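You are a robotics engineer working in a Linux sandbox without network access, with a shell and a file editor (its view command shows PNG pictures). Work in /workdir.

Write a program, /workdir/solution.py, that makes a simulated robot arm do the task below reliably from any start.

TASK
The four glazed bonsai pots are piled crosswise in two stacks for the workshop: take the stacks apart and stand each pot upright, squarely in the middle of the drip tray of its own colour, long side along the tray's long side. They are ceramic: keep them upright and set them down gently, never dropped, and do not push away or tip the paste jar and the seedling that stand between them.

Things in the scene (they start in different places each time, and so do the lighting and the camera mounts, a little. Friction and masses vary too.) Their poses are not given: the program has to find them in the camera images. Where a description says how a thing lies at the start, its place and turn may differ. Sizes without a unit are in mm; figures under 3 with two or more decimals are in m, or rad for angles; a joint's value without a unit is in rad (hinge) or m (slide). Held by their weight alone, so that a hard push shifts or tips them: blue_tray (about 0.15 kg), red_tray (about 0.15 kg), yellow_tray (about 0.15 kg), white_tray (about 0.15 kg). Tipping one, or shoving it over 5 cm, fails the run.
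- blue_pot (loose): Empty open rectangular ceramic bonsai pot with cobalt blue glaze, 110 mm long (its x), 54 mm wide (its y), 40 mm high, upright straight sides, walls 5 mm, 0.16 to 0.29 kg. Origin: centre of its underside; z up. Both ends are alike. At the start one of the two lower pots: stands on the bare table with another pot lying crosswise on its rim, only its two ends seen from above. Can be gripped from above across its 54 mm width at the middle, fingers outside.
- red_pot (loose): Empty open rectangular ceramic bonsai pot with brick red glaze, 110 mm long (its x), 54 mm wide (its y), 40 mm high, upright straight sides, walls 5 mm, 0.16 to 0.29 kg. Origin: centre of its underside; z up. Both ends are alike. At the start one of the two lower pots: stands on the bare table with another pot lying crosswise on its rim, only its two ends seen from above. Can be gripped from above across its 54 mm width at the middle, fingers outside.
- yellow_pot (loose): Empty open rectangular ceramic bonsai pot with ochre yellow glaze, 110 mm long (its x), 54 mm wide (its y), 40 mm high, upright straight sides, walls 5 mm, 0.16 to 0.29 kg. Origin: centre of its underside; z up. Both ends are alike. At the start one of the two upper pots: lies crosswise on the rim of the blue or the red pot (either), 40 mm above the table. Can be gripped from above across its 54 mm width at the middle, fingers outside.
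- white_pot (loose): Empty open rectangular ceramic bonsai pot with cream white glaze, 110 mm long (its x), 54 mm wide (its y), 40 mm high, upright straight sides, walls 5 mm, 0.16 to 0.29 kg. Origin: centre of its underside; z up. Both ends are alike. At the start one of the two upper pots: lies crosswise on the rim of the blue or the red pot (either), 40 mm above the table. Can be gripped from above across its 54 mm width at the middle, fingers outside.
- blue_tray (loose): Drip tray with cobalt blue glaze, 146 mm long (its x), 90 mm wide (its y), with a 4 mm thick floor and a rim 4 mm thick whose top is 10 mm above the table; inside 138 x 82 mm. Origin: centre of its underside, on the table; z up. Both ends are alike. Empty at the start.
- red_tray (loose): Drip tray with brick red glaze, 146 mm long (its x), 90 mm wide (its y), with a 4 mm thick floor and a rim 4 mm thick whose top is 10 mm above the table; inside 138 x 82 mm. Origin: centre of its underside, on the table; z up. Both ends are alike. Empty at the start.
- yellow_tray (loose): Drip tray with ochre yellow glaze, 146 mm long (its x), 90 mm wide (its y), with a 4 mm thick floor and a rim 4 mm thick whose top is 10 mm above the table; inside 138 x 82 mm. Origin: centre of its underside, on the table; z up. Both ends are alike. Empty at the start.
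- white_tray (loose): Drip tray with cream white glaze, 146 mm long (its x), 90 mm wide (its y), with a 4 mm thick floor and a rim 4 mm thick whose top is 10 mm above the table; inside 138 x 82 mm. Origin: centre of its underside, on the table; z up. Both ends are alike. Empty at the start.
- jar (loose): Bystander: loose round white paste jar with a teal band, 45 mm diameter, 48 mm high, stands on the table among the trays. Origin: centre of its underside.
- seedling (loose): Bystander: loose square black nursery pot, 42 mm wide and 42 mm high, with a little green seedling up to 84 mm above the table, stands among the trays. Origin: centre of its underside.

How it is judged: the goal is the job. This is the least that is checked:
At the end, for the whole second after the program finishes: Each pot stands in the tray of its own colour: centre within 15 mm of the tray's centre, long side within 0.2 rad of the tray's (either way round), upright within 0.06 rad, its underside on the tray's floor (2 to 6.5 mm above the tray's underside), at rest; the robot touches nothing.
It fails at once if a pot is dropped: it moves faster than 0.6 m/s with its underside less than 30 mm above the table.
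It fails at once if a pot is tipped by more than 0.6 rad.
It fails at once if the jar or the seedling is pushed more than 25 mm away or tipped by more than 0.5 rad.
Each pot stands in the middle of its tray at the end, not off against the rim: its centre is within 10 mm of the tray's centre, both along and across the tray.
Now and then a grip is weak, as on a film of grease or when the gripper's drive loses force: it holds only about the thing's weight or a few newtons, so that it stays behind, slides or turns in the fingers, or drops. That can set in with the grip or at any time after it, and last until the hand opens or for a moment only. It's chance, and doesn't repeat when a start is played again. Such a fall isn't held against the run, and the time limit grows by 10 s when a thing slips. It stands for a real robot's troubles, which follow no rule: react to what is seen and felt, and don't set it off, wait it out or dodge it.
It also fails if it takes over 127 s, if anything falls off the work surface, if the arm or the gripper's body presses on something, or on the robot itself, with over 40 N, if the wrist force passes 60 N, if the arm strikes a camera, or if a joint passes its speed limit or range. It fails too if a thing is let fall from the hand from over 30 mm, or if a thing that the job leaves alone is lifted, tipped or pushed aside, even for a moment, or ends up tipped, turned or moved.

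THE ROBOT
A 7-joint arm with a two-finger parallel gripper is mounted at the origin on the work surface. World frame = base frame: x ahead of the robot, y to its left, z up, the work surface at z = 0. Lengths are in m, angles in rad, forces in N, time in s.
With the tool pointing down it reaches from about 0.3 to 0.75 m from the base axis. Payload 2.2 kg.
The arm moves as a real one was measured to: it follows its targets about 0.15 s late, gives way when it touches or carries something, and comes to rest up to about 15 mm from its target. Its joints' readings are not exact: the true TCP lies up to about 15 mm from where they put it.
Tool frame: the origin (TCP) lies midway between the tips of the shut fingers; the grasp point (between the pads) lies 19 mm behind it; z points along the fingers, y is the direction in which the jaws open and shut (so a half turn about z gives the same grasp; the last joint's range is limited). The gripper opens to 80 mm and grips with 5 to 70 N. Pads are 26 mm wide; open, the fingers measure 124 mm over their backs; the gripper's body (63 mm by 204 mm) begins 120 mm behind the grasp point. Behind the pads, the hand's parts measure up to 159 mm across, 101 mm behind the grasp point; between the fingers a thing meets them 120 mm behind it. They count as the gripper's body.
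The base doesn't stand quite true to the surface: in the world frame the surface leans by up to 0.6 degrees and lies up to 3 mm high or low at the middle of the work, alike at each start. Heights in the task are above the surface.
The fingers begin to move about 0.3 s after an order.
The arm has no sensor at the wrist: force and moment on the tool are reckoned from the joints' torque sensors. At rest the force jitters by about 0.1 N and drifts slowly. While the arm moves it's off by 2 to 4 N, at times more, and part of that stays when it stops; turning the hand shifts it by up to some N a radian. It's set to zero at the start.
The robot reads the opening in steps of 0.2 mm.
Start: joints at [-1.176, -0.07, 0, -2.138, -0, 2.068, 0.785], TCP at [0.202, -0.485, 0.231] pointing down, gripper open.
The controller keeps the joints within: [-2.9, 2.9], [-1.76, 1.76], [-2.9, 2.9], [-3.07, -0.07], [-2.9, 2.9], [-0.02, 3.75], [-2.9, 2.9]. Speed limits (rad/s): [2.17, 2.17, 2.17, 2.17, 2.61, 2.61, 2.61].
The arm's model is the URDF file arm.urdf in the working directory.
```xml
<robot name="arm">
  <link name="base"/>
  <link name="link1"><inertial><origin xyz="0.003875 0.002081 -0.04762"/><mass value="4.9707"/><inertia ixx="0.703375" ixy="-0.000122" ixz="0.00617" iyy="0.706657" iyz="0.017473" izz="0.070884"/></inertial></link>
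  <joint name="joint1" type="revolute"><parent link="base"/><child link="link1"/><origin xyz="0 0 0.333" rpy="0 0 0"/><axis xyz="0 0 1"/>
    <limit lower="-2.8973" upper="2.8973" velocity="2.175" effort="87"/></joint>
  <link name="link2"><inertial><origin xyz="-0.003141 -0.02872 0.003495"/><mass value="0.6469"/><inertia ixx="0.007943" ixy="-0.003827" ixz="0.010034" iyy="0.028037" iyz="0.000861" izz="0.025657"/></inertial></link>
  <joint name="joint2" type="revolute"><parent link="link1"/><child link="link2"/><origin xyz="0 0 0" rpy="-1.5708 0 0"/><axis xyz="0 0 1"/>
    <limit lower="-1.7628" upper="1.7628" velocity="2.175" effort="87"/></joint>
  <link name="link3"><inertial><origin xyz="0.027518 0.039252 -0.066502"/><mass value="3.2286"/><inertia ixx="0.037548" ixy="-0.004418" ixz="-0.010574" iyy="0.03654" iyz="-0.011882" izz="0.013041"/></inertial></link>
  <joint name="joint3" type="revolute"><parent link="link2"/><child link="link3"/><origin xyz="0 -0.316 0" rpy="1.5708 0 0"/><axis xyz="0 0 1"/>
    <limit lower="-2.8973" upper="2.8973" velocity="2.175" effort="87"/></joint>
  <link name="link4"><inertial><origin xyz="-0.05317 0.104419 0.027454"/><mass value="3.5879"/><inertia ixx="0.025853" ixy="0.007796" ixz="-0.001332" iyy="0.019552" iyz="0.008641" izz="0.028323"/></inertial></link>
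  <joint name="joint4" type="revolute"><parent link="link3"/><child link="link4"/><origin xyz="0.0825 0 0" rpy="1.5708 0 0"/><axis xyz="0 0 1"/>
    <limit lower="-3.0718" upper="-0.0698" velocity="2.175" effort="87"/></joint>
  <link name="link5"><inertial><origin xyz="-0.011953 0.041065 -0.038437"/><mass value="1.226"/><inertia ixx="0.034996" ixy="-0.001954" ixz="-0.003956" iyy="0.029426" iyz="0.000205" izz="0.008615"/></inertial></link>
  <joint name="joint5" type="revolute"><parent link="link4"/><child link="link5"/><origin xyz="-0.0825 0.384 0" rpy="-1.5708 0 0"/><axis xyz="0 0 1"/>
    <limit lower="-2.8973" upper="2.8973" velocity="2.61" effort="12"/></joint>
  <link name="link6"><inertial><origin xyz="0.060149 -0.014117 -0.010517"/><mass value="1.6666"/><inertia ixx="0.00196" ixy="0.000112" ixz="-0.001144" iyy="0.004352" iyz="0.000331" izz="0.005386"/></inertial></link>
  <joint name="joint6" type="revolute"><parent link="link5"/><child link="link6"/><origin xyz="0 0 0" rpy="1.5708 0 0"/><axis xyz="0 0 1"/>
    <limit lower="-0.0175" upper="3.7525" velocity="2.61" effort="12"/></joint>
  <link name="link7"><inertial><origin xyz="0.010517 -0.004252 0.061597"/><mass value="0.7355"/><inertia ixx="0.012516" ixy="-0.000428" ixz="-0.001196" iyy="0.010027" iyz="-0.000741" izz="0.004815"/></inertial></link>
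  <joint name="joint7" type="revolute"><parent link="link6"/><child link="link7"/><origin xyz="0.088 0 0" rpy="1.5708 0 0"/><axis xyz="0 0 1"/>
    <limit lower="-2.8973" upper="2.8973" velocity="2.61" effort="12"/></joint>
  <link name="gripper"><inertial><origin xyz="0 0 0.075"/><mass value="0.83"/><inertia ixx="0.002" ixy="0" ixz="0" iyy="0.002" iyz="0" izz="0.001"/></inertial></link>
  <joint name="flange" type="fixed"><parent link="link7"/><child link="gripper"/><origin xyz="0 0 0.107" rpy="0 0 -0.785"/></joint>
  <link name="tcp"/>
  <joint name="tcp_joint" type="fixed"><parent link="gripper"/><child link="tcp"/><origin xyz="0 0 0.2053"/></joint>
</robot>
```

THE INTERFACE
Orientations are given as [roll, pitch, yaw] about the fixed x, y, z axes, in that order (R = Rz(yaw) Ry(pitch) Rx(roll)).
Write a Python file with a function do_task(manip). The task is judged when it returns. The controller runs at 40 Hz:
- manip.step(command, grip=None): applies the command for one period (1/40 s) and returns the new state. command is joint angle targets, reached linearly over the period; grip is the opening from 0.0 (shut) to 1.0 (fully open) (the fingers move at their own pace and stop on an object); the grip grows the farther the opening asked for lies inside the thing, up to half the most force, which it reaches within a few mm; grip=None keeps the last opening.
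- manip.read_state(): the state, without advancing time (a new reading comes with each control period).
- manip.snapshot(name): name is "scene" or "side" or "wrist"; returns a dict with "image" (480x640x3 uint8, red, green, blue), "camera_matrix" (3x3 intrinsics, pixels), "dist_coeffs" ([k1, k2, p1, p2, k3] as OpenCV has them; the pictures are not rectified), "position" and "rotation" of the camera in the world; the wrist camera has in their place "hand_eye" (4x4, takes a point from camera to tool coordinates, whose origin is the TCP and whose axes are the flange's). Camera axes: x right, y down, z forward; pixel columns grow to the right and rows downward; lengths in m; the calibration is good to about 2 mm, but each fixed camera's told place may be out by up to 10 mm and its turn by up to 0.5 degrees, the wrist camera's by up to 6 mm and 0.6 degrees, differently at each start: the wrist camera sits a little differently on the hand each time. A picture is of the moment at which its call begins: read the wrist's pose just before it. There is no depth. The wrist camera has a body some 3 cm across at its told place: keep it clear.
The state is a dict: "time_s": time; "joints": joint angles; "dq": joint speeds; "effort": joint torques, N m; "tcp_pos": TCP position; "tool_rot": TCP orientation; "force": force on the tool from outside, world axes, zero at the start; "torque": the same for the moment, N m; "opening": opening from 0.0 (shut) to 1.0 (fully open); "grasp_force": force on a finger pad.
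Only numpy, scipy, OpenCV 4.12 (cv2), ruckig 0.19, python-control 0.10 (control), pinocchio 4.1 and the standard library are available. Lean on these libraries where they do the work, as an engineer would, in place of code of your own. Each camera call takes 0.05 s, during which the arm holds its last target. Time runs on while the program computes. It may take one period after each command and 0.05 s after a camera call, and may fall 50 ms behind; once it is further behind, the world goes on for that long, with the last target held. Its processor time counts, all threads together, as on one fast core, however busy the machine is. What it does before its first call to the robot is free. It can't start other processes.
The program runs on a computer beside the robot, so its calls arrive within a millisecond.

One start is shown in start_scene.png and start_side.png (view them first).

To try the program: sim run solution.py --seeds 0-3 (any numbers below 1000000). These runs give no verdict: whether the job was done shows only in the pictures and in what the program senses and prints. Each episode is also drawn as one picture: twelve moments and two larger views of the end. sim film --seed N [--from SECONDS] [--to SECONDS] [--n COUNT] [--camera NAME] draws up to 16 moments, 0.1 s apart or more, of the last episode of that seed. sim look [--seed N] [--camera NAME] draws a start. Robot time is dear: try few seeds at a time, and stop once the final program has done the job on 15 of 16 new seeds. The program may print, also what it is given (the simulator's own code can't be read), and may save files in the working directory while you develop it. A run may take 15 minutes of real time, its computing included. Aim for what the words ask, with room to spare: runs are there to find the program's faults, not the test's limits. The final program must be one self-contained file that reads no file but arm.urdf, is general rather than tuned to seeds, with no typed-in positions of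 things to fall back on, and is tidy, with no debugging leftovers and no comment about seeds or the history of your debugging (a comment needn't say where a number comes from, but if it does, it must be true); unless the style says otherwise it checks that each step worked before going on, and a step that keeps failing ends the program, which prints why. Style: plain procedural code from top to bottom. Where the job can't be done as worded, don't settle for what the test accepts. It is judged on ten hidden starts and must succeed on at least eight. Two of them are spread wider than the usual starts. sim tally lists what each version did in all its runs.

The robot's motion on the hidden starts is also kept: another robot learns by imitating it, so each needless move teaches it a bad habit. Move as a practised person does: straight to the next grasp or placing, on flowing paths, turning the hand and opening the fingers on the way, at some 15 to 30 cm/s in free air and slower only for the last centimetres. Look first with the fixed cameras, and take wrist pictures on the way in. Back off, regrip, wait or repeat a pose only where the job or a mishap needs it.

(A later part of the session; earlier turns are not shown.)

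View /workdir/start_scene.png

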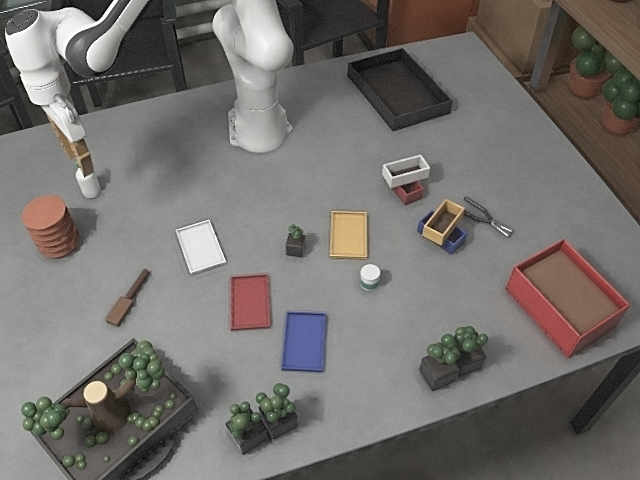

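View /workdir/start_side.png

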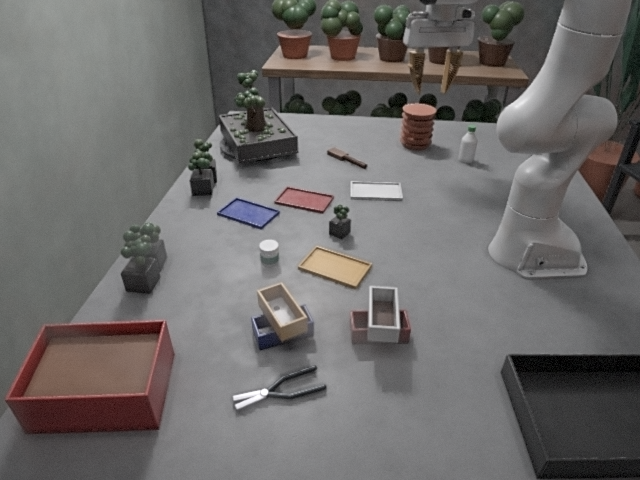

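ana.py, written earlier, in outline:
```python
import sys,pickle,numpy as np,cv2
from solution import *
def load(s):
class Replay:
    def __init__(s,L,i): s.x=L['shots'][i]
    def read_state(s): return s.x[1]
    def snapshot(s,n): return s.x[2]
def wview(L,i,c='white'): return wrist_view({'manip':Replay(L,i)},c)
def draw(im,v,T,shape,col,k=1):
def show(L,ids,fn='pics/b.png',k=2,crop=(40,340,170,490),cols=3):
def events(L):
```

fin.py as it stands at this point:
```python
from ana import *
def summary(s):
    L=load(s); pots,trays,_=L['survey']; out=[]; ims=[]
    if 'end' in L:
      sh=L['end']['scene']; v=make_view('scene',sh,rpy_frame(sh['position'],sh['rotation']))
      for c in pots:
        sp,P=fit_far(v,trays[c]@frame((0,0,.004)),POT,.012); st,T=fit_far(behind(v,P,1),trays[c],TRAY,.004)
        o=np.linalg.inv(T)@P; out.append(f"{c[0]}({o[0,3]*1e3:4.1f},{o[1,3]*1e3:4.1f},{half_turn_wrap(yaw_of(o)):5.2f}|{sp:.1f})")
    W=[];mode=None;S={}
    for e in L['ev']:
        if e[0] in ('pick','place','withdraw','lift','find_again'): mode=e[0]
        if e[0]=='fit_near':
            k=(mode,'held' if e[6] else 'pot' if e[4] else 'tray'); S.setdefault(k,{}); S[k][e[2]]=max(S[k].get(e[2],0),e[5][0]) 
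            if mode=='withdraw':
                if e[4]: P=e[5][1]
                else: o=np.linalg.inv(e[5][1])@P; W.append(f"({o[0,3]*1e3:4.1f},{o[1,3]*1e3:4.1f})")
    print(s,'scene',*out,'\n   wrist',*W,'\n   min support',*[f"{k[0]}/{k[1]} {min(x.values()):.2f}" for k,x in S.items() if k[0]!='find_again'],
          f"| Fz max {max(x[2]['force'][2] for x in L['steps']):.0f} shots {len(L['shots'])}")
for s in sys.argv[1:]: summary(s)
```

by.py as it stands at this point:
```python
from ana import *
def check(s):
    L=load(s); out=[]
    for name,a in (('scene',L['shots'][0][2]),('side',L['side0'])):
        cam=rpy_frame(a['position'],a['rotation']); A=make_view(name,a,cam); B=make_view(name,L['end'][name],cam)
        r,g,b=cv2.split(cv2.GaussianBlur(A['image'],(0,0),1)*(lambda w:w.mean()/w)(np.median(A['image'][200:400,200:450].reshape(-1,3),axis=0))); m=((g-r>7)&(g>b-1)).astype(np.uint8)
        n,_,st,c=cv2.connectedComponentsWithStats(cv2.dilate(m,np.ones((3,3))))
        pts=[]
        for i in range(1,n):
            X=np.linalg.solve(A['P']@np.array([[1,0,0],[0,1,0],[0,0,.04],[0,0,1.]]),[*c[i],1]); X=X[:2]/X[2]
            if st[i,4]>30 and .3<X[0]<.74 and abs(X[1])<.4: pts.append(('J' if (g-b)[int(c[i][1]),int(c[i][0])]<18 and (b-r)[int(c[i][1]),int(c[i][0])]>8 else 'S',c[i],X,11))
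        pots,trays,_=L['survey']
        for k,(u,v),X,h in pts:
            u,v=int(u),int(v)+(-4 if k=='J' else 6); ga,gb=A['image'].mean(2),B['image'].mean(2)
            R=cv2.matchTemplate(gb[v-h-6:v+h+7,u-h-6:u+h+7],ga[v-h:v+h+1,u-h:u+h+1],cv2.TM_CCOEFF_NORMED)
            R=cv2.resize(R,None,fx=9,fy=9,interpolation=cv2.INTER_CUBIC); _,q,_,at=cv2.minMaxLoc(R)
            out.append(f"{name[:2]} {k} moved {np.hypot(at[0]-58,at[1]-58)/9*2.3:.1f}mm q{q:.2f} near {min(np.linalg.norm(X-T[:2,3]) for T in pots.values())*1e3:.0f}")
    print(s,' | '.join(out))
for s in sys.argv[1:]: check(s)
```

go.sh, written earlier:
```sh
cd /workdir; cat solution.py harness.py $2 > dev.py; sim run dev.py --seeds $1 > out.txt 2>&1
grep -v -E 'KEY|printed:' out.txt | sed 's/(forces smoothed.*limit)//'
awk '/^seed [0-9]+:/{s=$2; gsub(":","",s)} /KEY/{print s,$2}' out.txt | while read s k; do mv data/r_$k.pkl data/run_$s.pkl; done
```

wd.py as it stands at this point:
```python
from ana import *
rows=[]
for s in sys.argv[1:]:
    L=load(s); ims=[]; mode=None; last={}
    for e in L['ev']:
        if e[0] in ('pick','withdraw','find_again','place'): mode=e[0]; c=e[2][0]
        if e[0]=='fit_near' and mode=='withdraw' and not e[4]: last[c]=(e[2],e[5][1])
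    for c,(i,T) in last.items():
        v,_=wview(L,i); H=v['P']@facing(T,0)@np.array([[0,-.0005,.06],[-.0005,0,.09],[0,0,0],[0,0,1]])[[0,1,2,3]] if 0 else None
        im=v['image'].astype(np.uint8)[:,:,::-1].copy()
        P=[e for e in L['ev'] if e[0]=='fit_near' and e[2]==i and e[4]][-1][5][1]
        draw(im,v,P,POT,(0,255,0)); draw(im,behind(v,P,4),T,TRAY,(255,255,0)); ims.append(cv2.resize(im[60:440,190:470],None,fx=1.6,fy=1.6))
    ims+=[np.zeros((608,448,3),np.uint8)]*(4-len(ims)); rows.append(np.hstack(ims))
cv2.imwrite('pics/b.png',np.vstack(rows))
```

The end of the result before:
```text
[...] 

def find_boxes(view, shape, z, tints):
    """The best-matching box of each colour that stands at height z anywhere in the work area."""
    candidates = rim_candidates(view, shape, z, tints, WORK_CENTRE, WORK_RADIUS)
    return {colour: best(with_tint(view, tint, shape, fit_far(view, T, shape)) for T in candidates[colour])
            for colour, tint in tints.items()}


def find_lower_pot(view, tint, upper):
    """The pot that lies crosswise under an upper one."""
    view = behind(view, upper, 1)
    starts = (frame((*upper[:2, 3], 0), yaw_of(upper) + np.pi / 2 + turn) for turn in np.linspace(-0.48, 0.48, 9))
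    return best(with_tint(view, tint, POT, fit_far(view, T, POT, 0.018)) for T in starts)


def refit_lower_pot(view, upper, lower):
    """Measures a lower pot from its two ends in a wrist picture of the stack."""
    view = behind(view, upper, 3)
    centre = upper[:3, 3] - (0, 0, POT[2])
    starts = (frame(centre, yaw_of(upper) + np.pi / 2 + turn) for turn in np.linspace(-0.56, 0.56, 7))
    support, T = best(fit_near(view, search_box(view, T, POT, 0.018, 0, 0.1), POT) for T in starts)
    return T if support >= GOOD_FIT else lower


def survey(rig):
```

```bash
cd /workdir; cat > rect.py <<'E'
from ana import *
tiles=[]
for s in sys.argv[1:]:
    L=load(s); _,trays,_=L['survey']; sh=L['end']['scene']; v=make_view('scene',sh,rpy_frame(sh['position'],sh['rotation']))
    for c,T in trays.items():
        k=.0005; G=np.array([[0,k,-170*k],[k,0,-110*k],[0,0,.044],[0,0,1]])
        im=cv2.warpPerspective(v['image'],v['P']@facing(T,0)@G,(220,340),flags=cv2.INTER_CUBIC|cv2.WARP_INVERSE_MAP)
        im=(255*(np.clip(im,0,255)/255)**.7).astype(np.uint8)[:,:,::-1].copy()
        for x in(56,164):
            for y in(60,280): cv2.drawMarker(im,(x,y),(0,255,0),cv2.MARKER_CROSS,20,1)
        cv2.putText(im,s,(3,18),0,.6,(0,0,255),2); tiles.append(im)
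cv2.imwrite('pics/b.png',np.vstack([np.hstack(tiles[i:i+8]) for i in range(0,len(tiles),8)]))
E
bash go.sh 204-207 | grep -v drawn; python fin.py 204 205 206 207 | grep -v scene; python by.py 204 205 206 207; python rect.py 200 201 202 203 204 205 206 207
```

View /workdir/pics/b.png

```text
seed 204: ran (32.02 s, 0.74 s of it while the program computed)
  peaks : {'wrist_N': 9.41, 'joint_speed': 0.58}
    white pot: it slipped in the fingers while being lifted
    all four pots stand in their trays
seed 205: ran (30.43 s, 0.91 s of it while the program computed)
  peaks : {'wrist_N': 8.31, 'joint_speed': 0.62}
    all four pots stand in their trays
seed 206: ran (28.57 s, 0.82 s of it while the program computed)
  peaks : {'wrist_N': 8.53, 'joint_speed': 0.64}
    all four pots stand in their trays
seed 207: ran (31.01 s, 0.88 s of it while the program computed)
  peaks : {'wrist_N': 6.63, 'joint_speed': 0.71}
    all four pots stand in their trays
4 run
   wrist (-1.0, 0.1) (-2.8,-1.0) (-1.6, 1.2) (-1.3, 0.7) 
   min support pick/pot 0.81 lift/held 0.78 place/held 0.63 place/tray 0.00 withdraw/pot 0.65 withdraw/tray 0.85 | Fz max 19 shots 49
   wrist ( 0.4,-1.3) ( 2.0,-0.7) (-2.6, 1.7) (-2.4,-0.1) 
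   min support pick/pot 0.00 lift/held 0.75 place/held 0.64 place/tray 0.77 withdraw/pot 0.67 withdraw/tray 0.86 | Fz max 14 shots 45
   wrist ( 2.1,-2.5) ( 1.5,-1.7) ( 3.6,-2.7) (-1.9, 0.5) 
   min support pick/pot 0.58 lift/held 0.79 place/held 0.54 place/tray 0.59 withdraw/pot 0.54 withdraw/tray 0.76 | Fz max 15 shots 44
   wrist ( 1.5,-0.1) (-2.3,-0.2) ( 4.5, 1.5) ( 1.5,-0.4) 
   min support pick/pot 0.88 lift/held 0.78 place/held 0.59 place/tray 0.76 withdraw/pot 0.62 withdraw/tray 0.81 | Fz max 11 shots 44
204 sc S moved 0.0mm q0.99 near 131 | sc J moved 0.0mm q1.00 near 128 | si S moved 0.7mm q0.28 near 92 | si J moved 0.3mm q1.00 near 153
205 sc J moved 15.4mm q0.19 near 133 | sc S moved 0.3mm q0.99 near 165 | si S moved 0.8mm q0.63 near 110 | si J moved 0.3mm q1.00 near 169
206 sc S moved 0.4mm q0.72 near 104 | si S moved 0.4mm q0.95 near 146 | si J moved 0.4mm q0.94 near 170
207 sc S moved 14.6mm q0.47 near 133 | sc J moved 0.0mm q1.00 near 231 | si S moved 1.3mm q0.69 near 82 | si S moved 0.3mm q1.00 near 149
```

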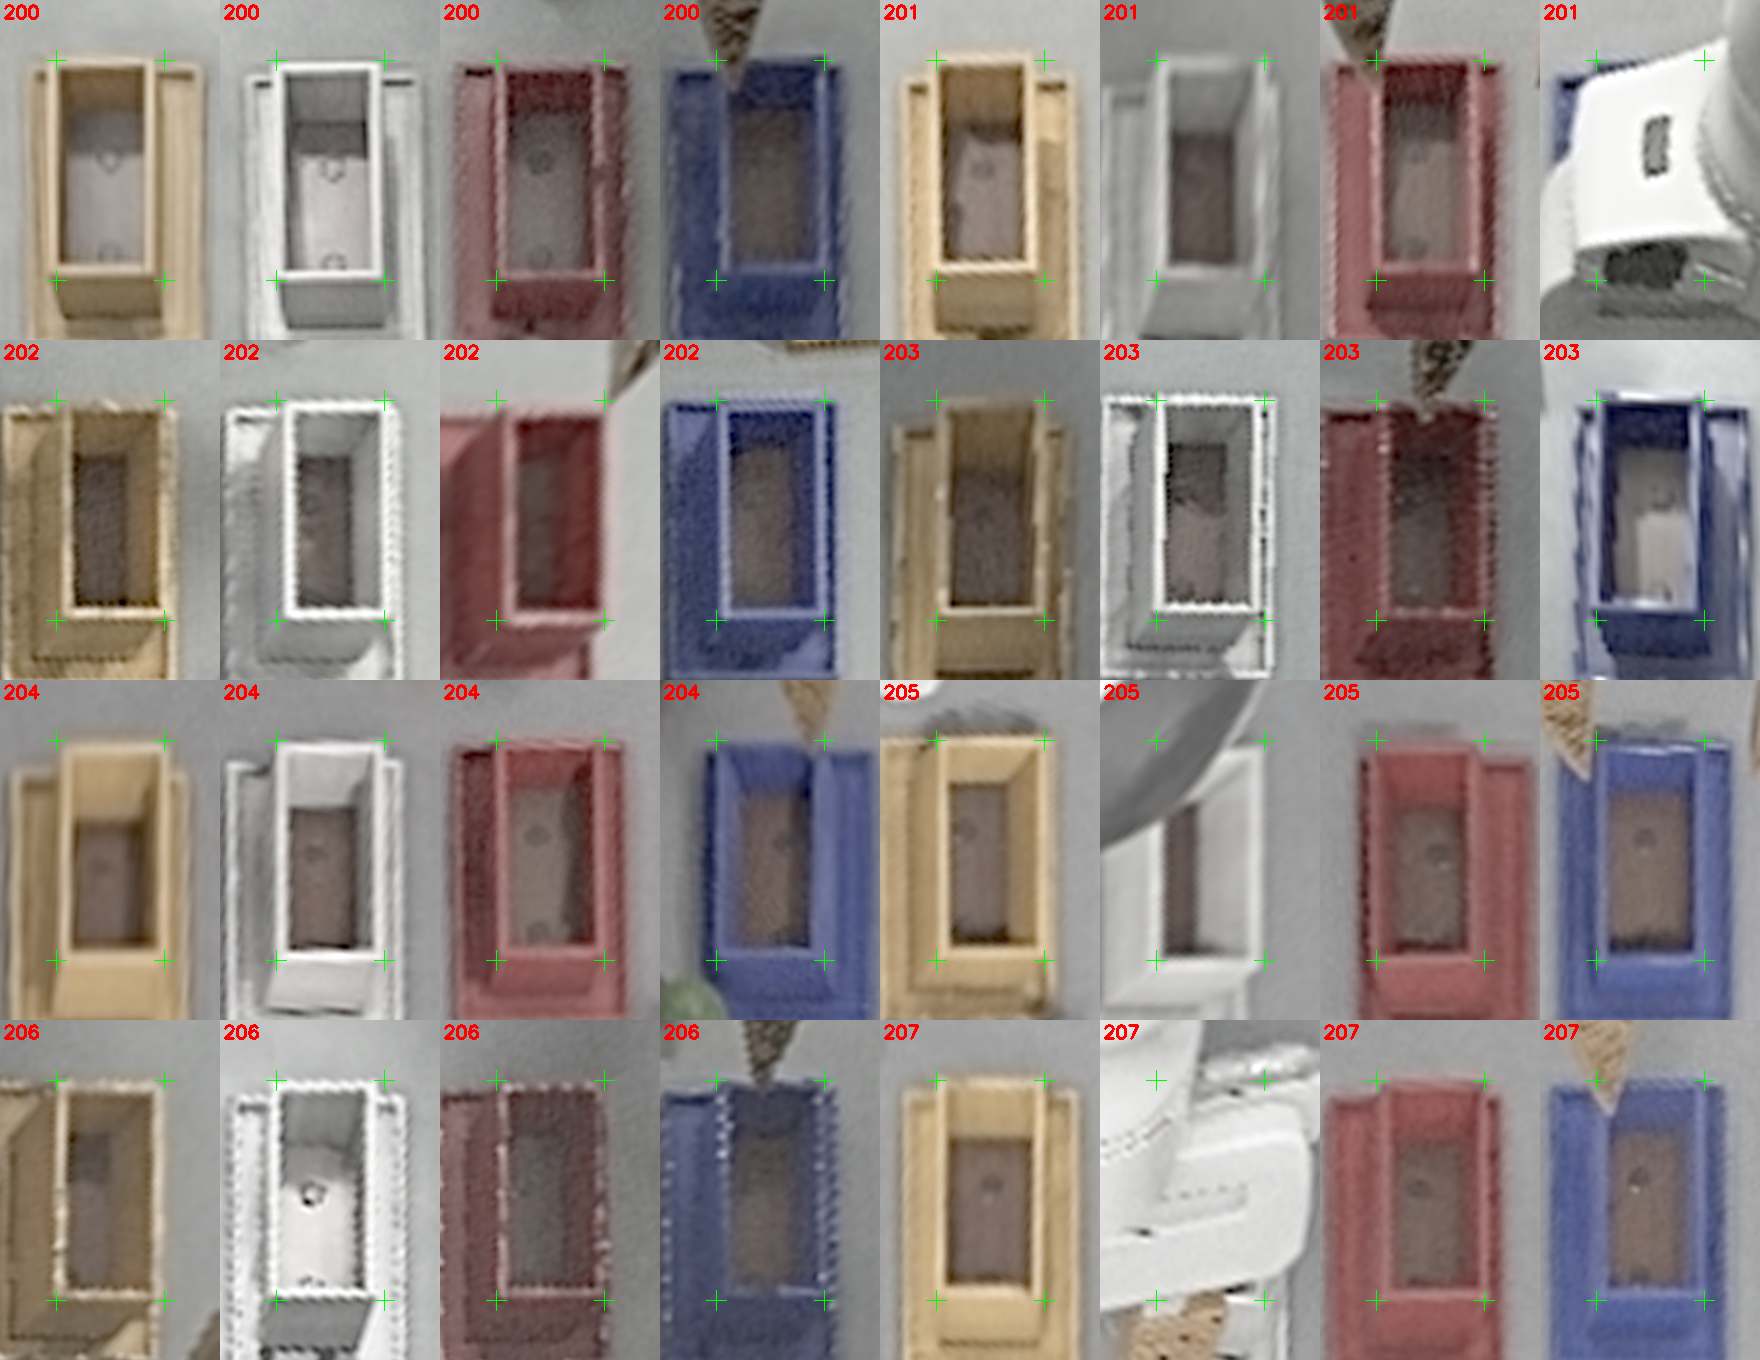

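```bash
cd /workdir && md5sum solution.py && sim run solution.py --seeds 208-211 2>&1 | tail -80
```

```text
35359b03463014c97b6d2a8c4b73e6eb  solution.py
seed 208: ran (31.79 s, 0.92 s of it while the program computed)
  peaks (forces smoothed over 0.04 s; joint_speed as a share of its limit): {'wrist_N': 7.41, 'joint_speed': 0.7}
  printed:
    yellow pot: it slipped in the fingers while being lifted
    all four pots stand in their trays
seed 209: ran (34.98 s, 0.91 s of it while the program computed)
  peaks (forces smoothed over 0.04 s; joint_speed as a share of its limit): {'wrist_N': 9.17, 'joint_speed': 0.58}
  printed:
    red pot: it slipped in the fingers while being lifted
    all four pots stand in their trays
seed 210: ran (28.53 s, 1.03 s of it while the program computed)
  peaks (forces smoothed over 0.04 s; joint_speed as a share of its limit): {'wrist_N': 7.94, 'joint_speed': 0.74}
  printed:
    all four pots stand in their trays
seed 211: ran (30.36 s, 0.91 s of it while the program computed)
  peaks (forces smoothed over 0.04 s; joint_speed as a share of its limit): {'wrist_N': 8.35, 'joint_speed': 0.56}
  printed:
    all four pots stand in their trays
seed 208 drawn, picture: /workdir/pics/film_56_208.png
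seed 209 drawn, picture: /workdir/pics/film_56_209.png
seed 210 drawn, picture: /workdir/pics/film_56_210.png
seed 211 drawn, picture: /workdir/pics/film_56_211.png
4 run
```

View /workdir/pics/film_56_208.png

View /workdir/pics/film_56_209.png

View /workdir/pics/film_56_210.png

View /workdir/pics/film_56_211.png

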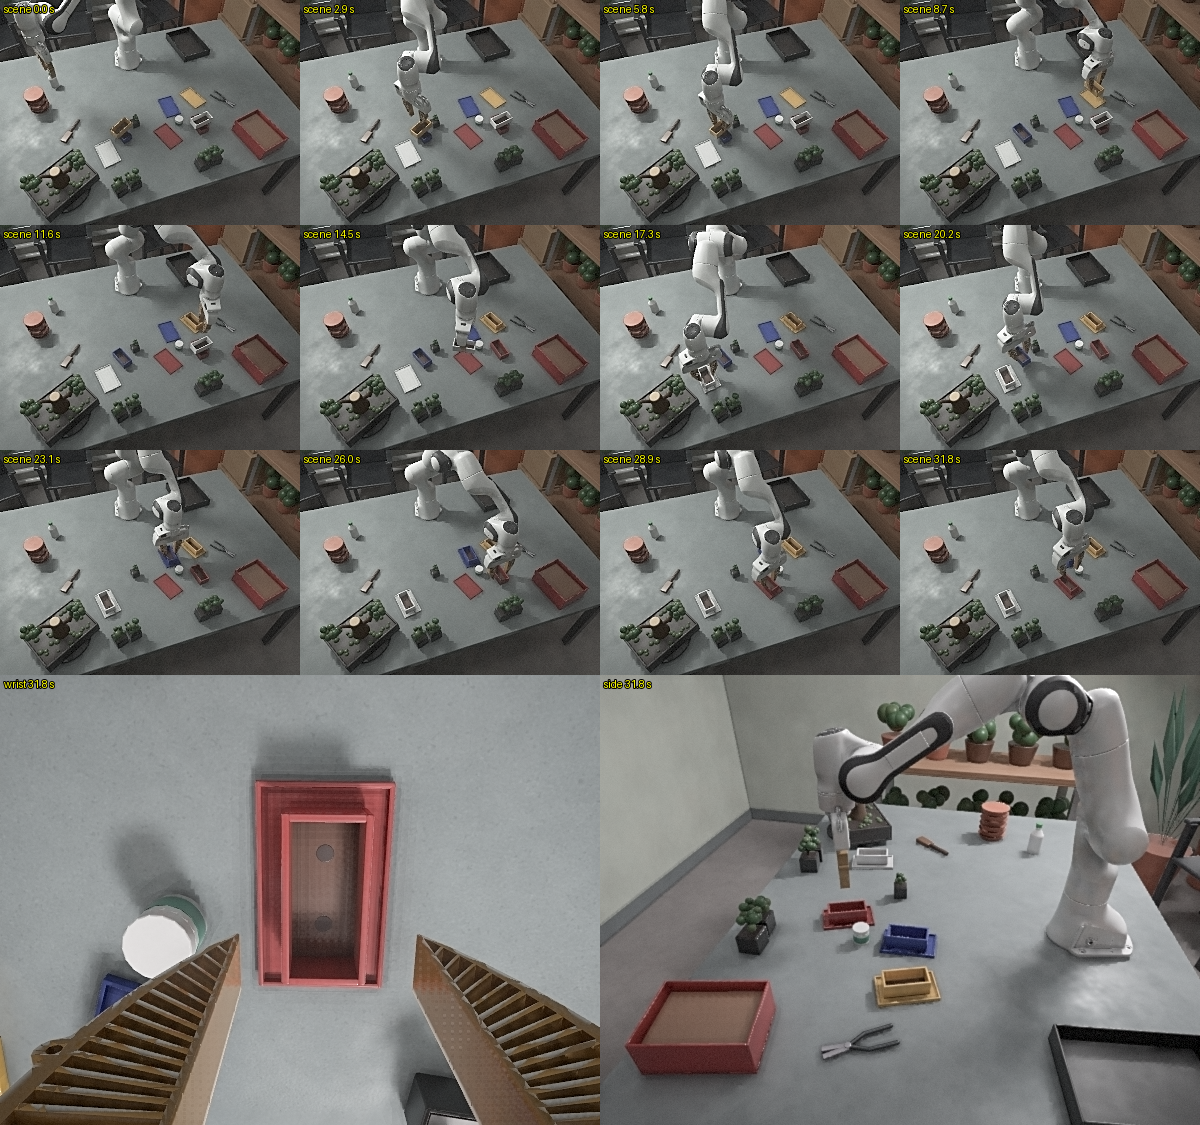

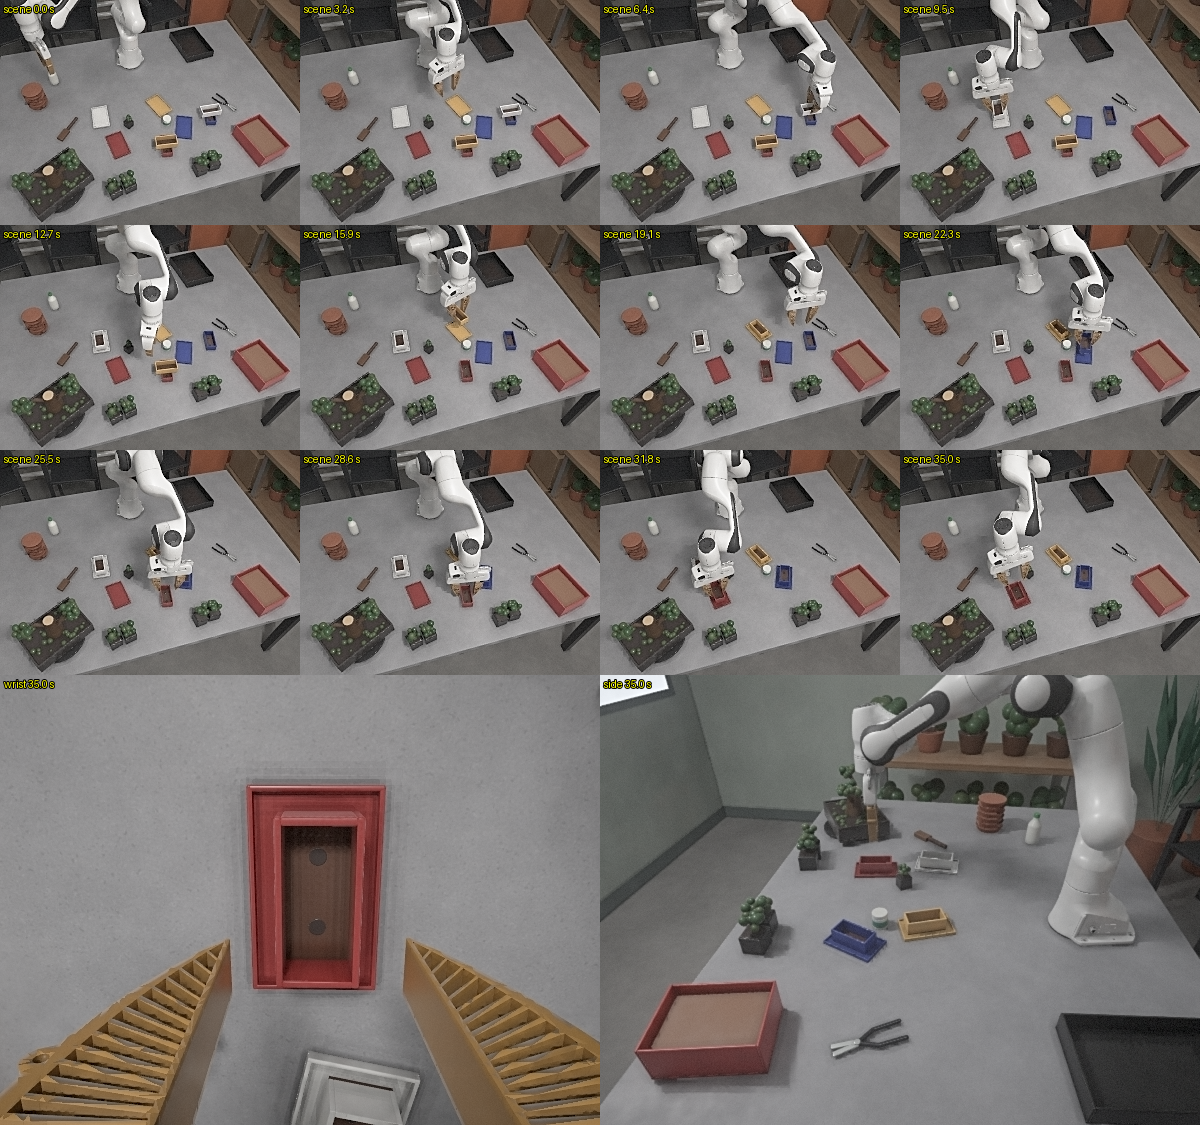

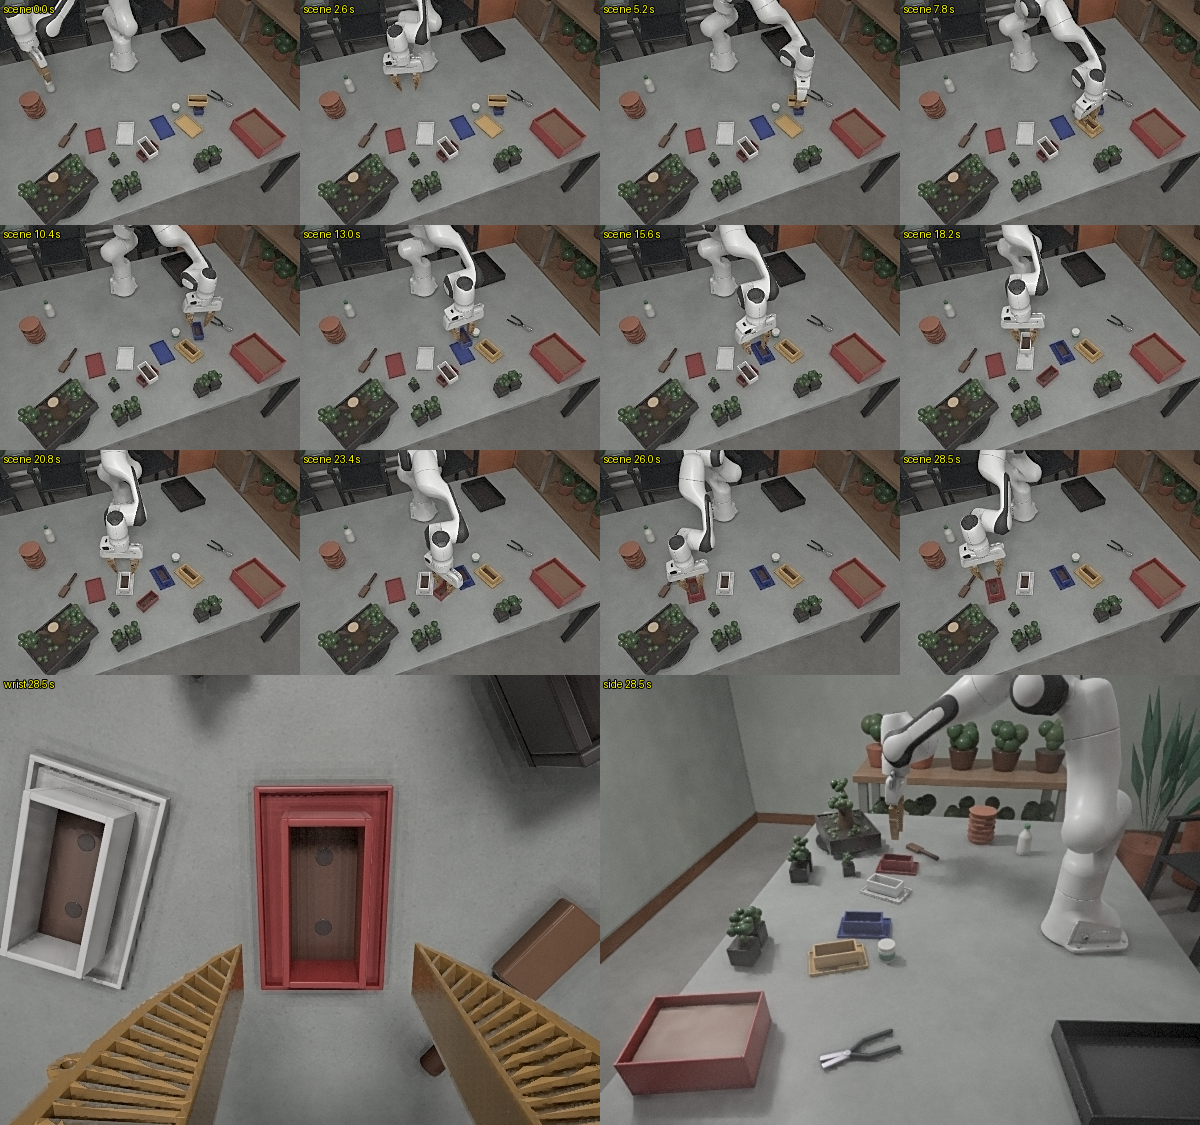

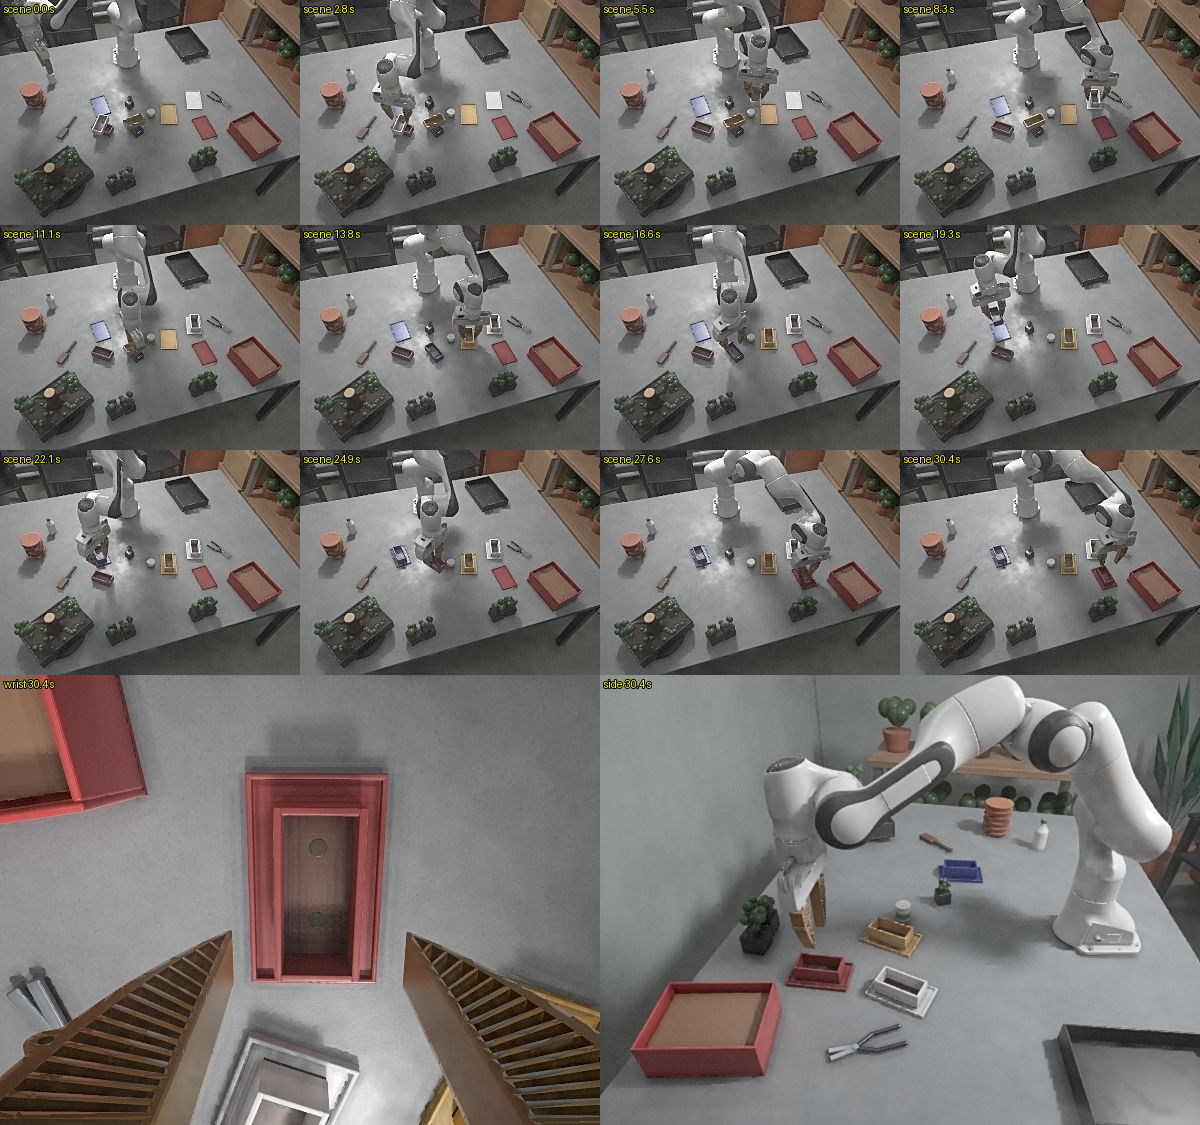

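```bash
cd /workdir && sim run solution.py --seeds 212-215 2>&1 | tail -80
```

```text
seed 212: ran (35.08 s, 0.95 s of it while the program computed)
  peaks (forces smoothed over 0.04 s; joint_speed as a share of its limit): {'wrist_N': 31.51, 'joint_speed': 0.78}
  printed:
    yellow pot: it slipped in the fingers while being lifted
    all four pots stand in their trays
seed 213: ran (33.82 s, 0.79 s of it while the program computed)
  peaks (forces smoothed over 0.04 s; joint_speed as a share of its limit): {'wrist_N': 8.11, 'joint_speed': 0.58}
  printed:
    white pot: it slipped in the fingers while being lifted
    all four pots stand in their trays
seed 214: ran (30.32 s, 0.95 s of it while the program computed)
  peaks (forces smoothed over 0.04 s; joint_speed as a share of its limit): {'wrist_N': 7.53, 'joint_speed': 0.55}
  printed:
    all four pots stand in their trays
seed 215: ran (27.16 s, 0.93 s of it while the program computed)
  peaks (forces smoothed over 0.04 s; joint_speed as a share of its limit): {'wrist_N': 7.59, 'joint_speed': 0.75}
  printed:
    all four pots stand in their trays
seed 212 drawn, picture: /workdir/pics/film_60_212.png
seed 213 drawn, picture: /workdir/pics/film_60_213.png
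seed 214 drawn, picture: /workdir/pics/film_60_214.png
seed 215 drawn, picture: /workdir/pics/film_60_215.png
4 run
```

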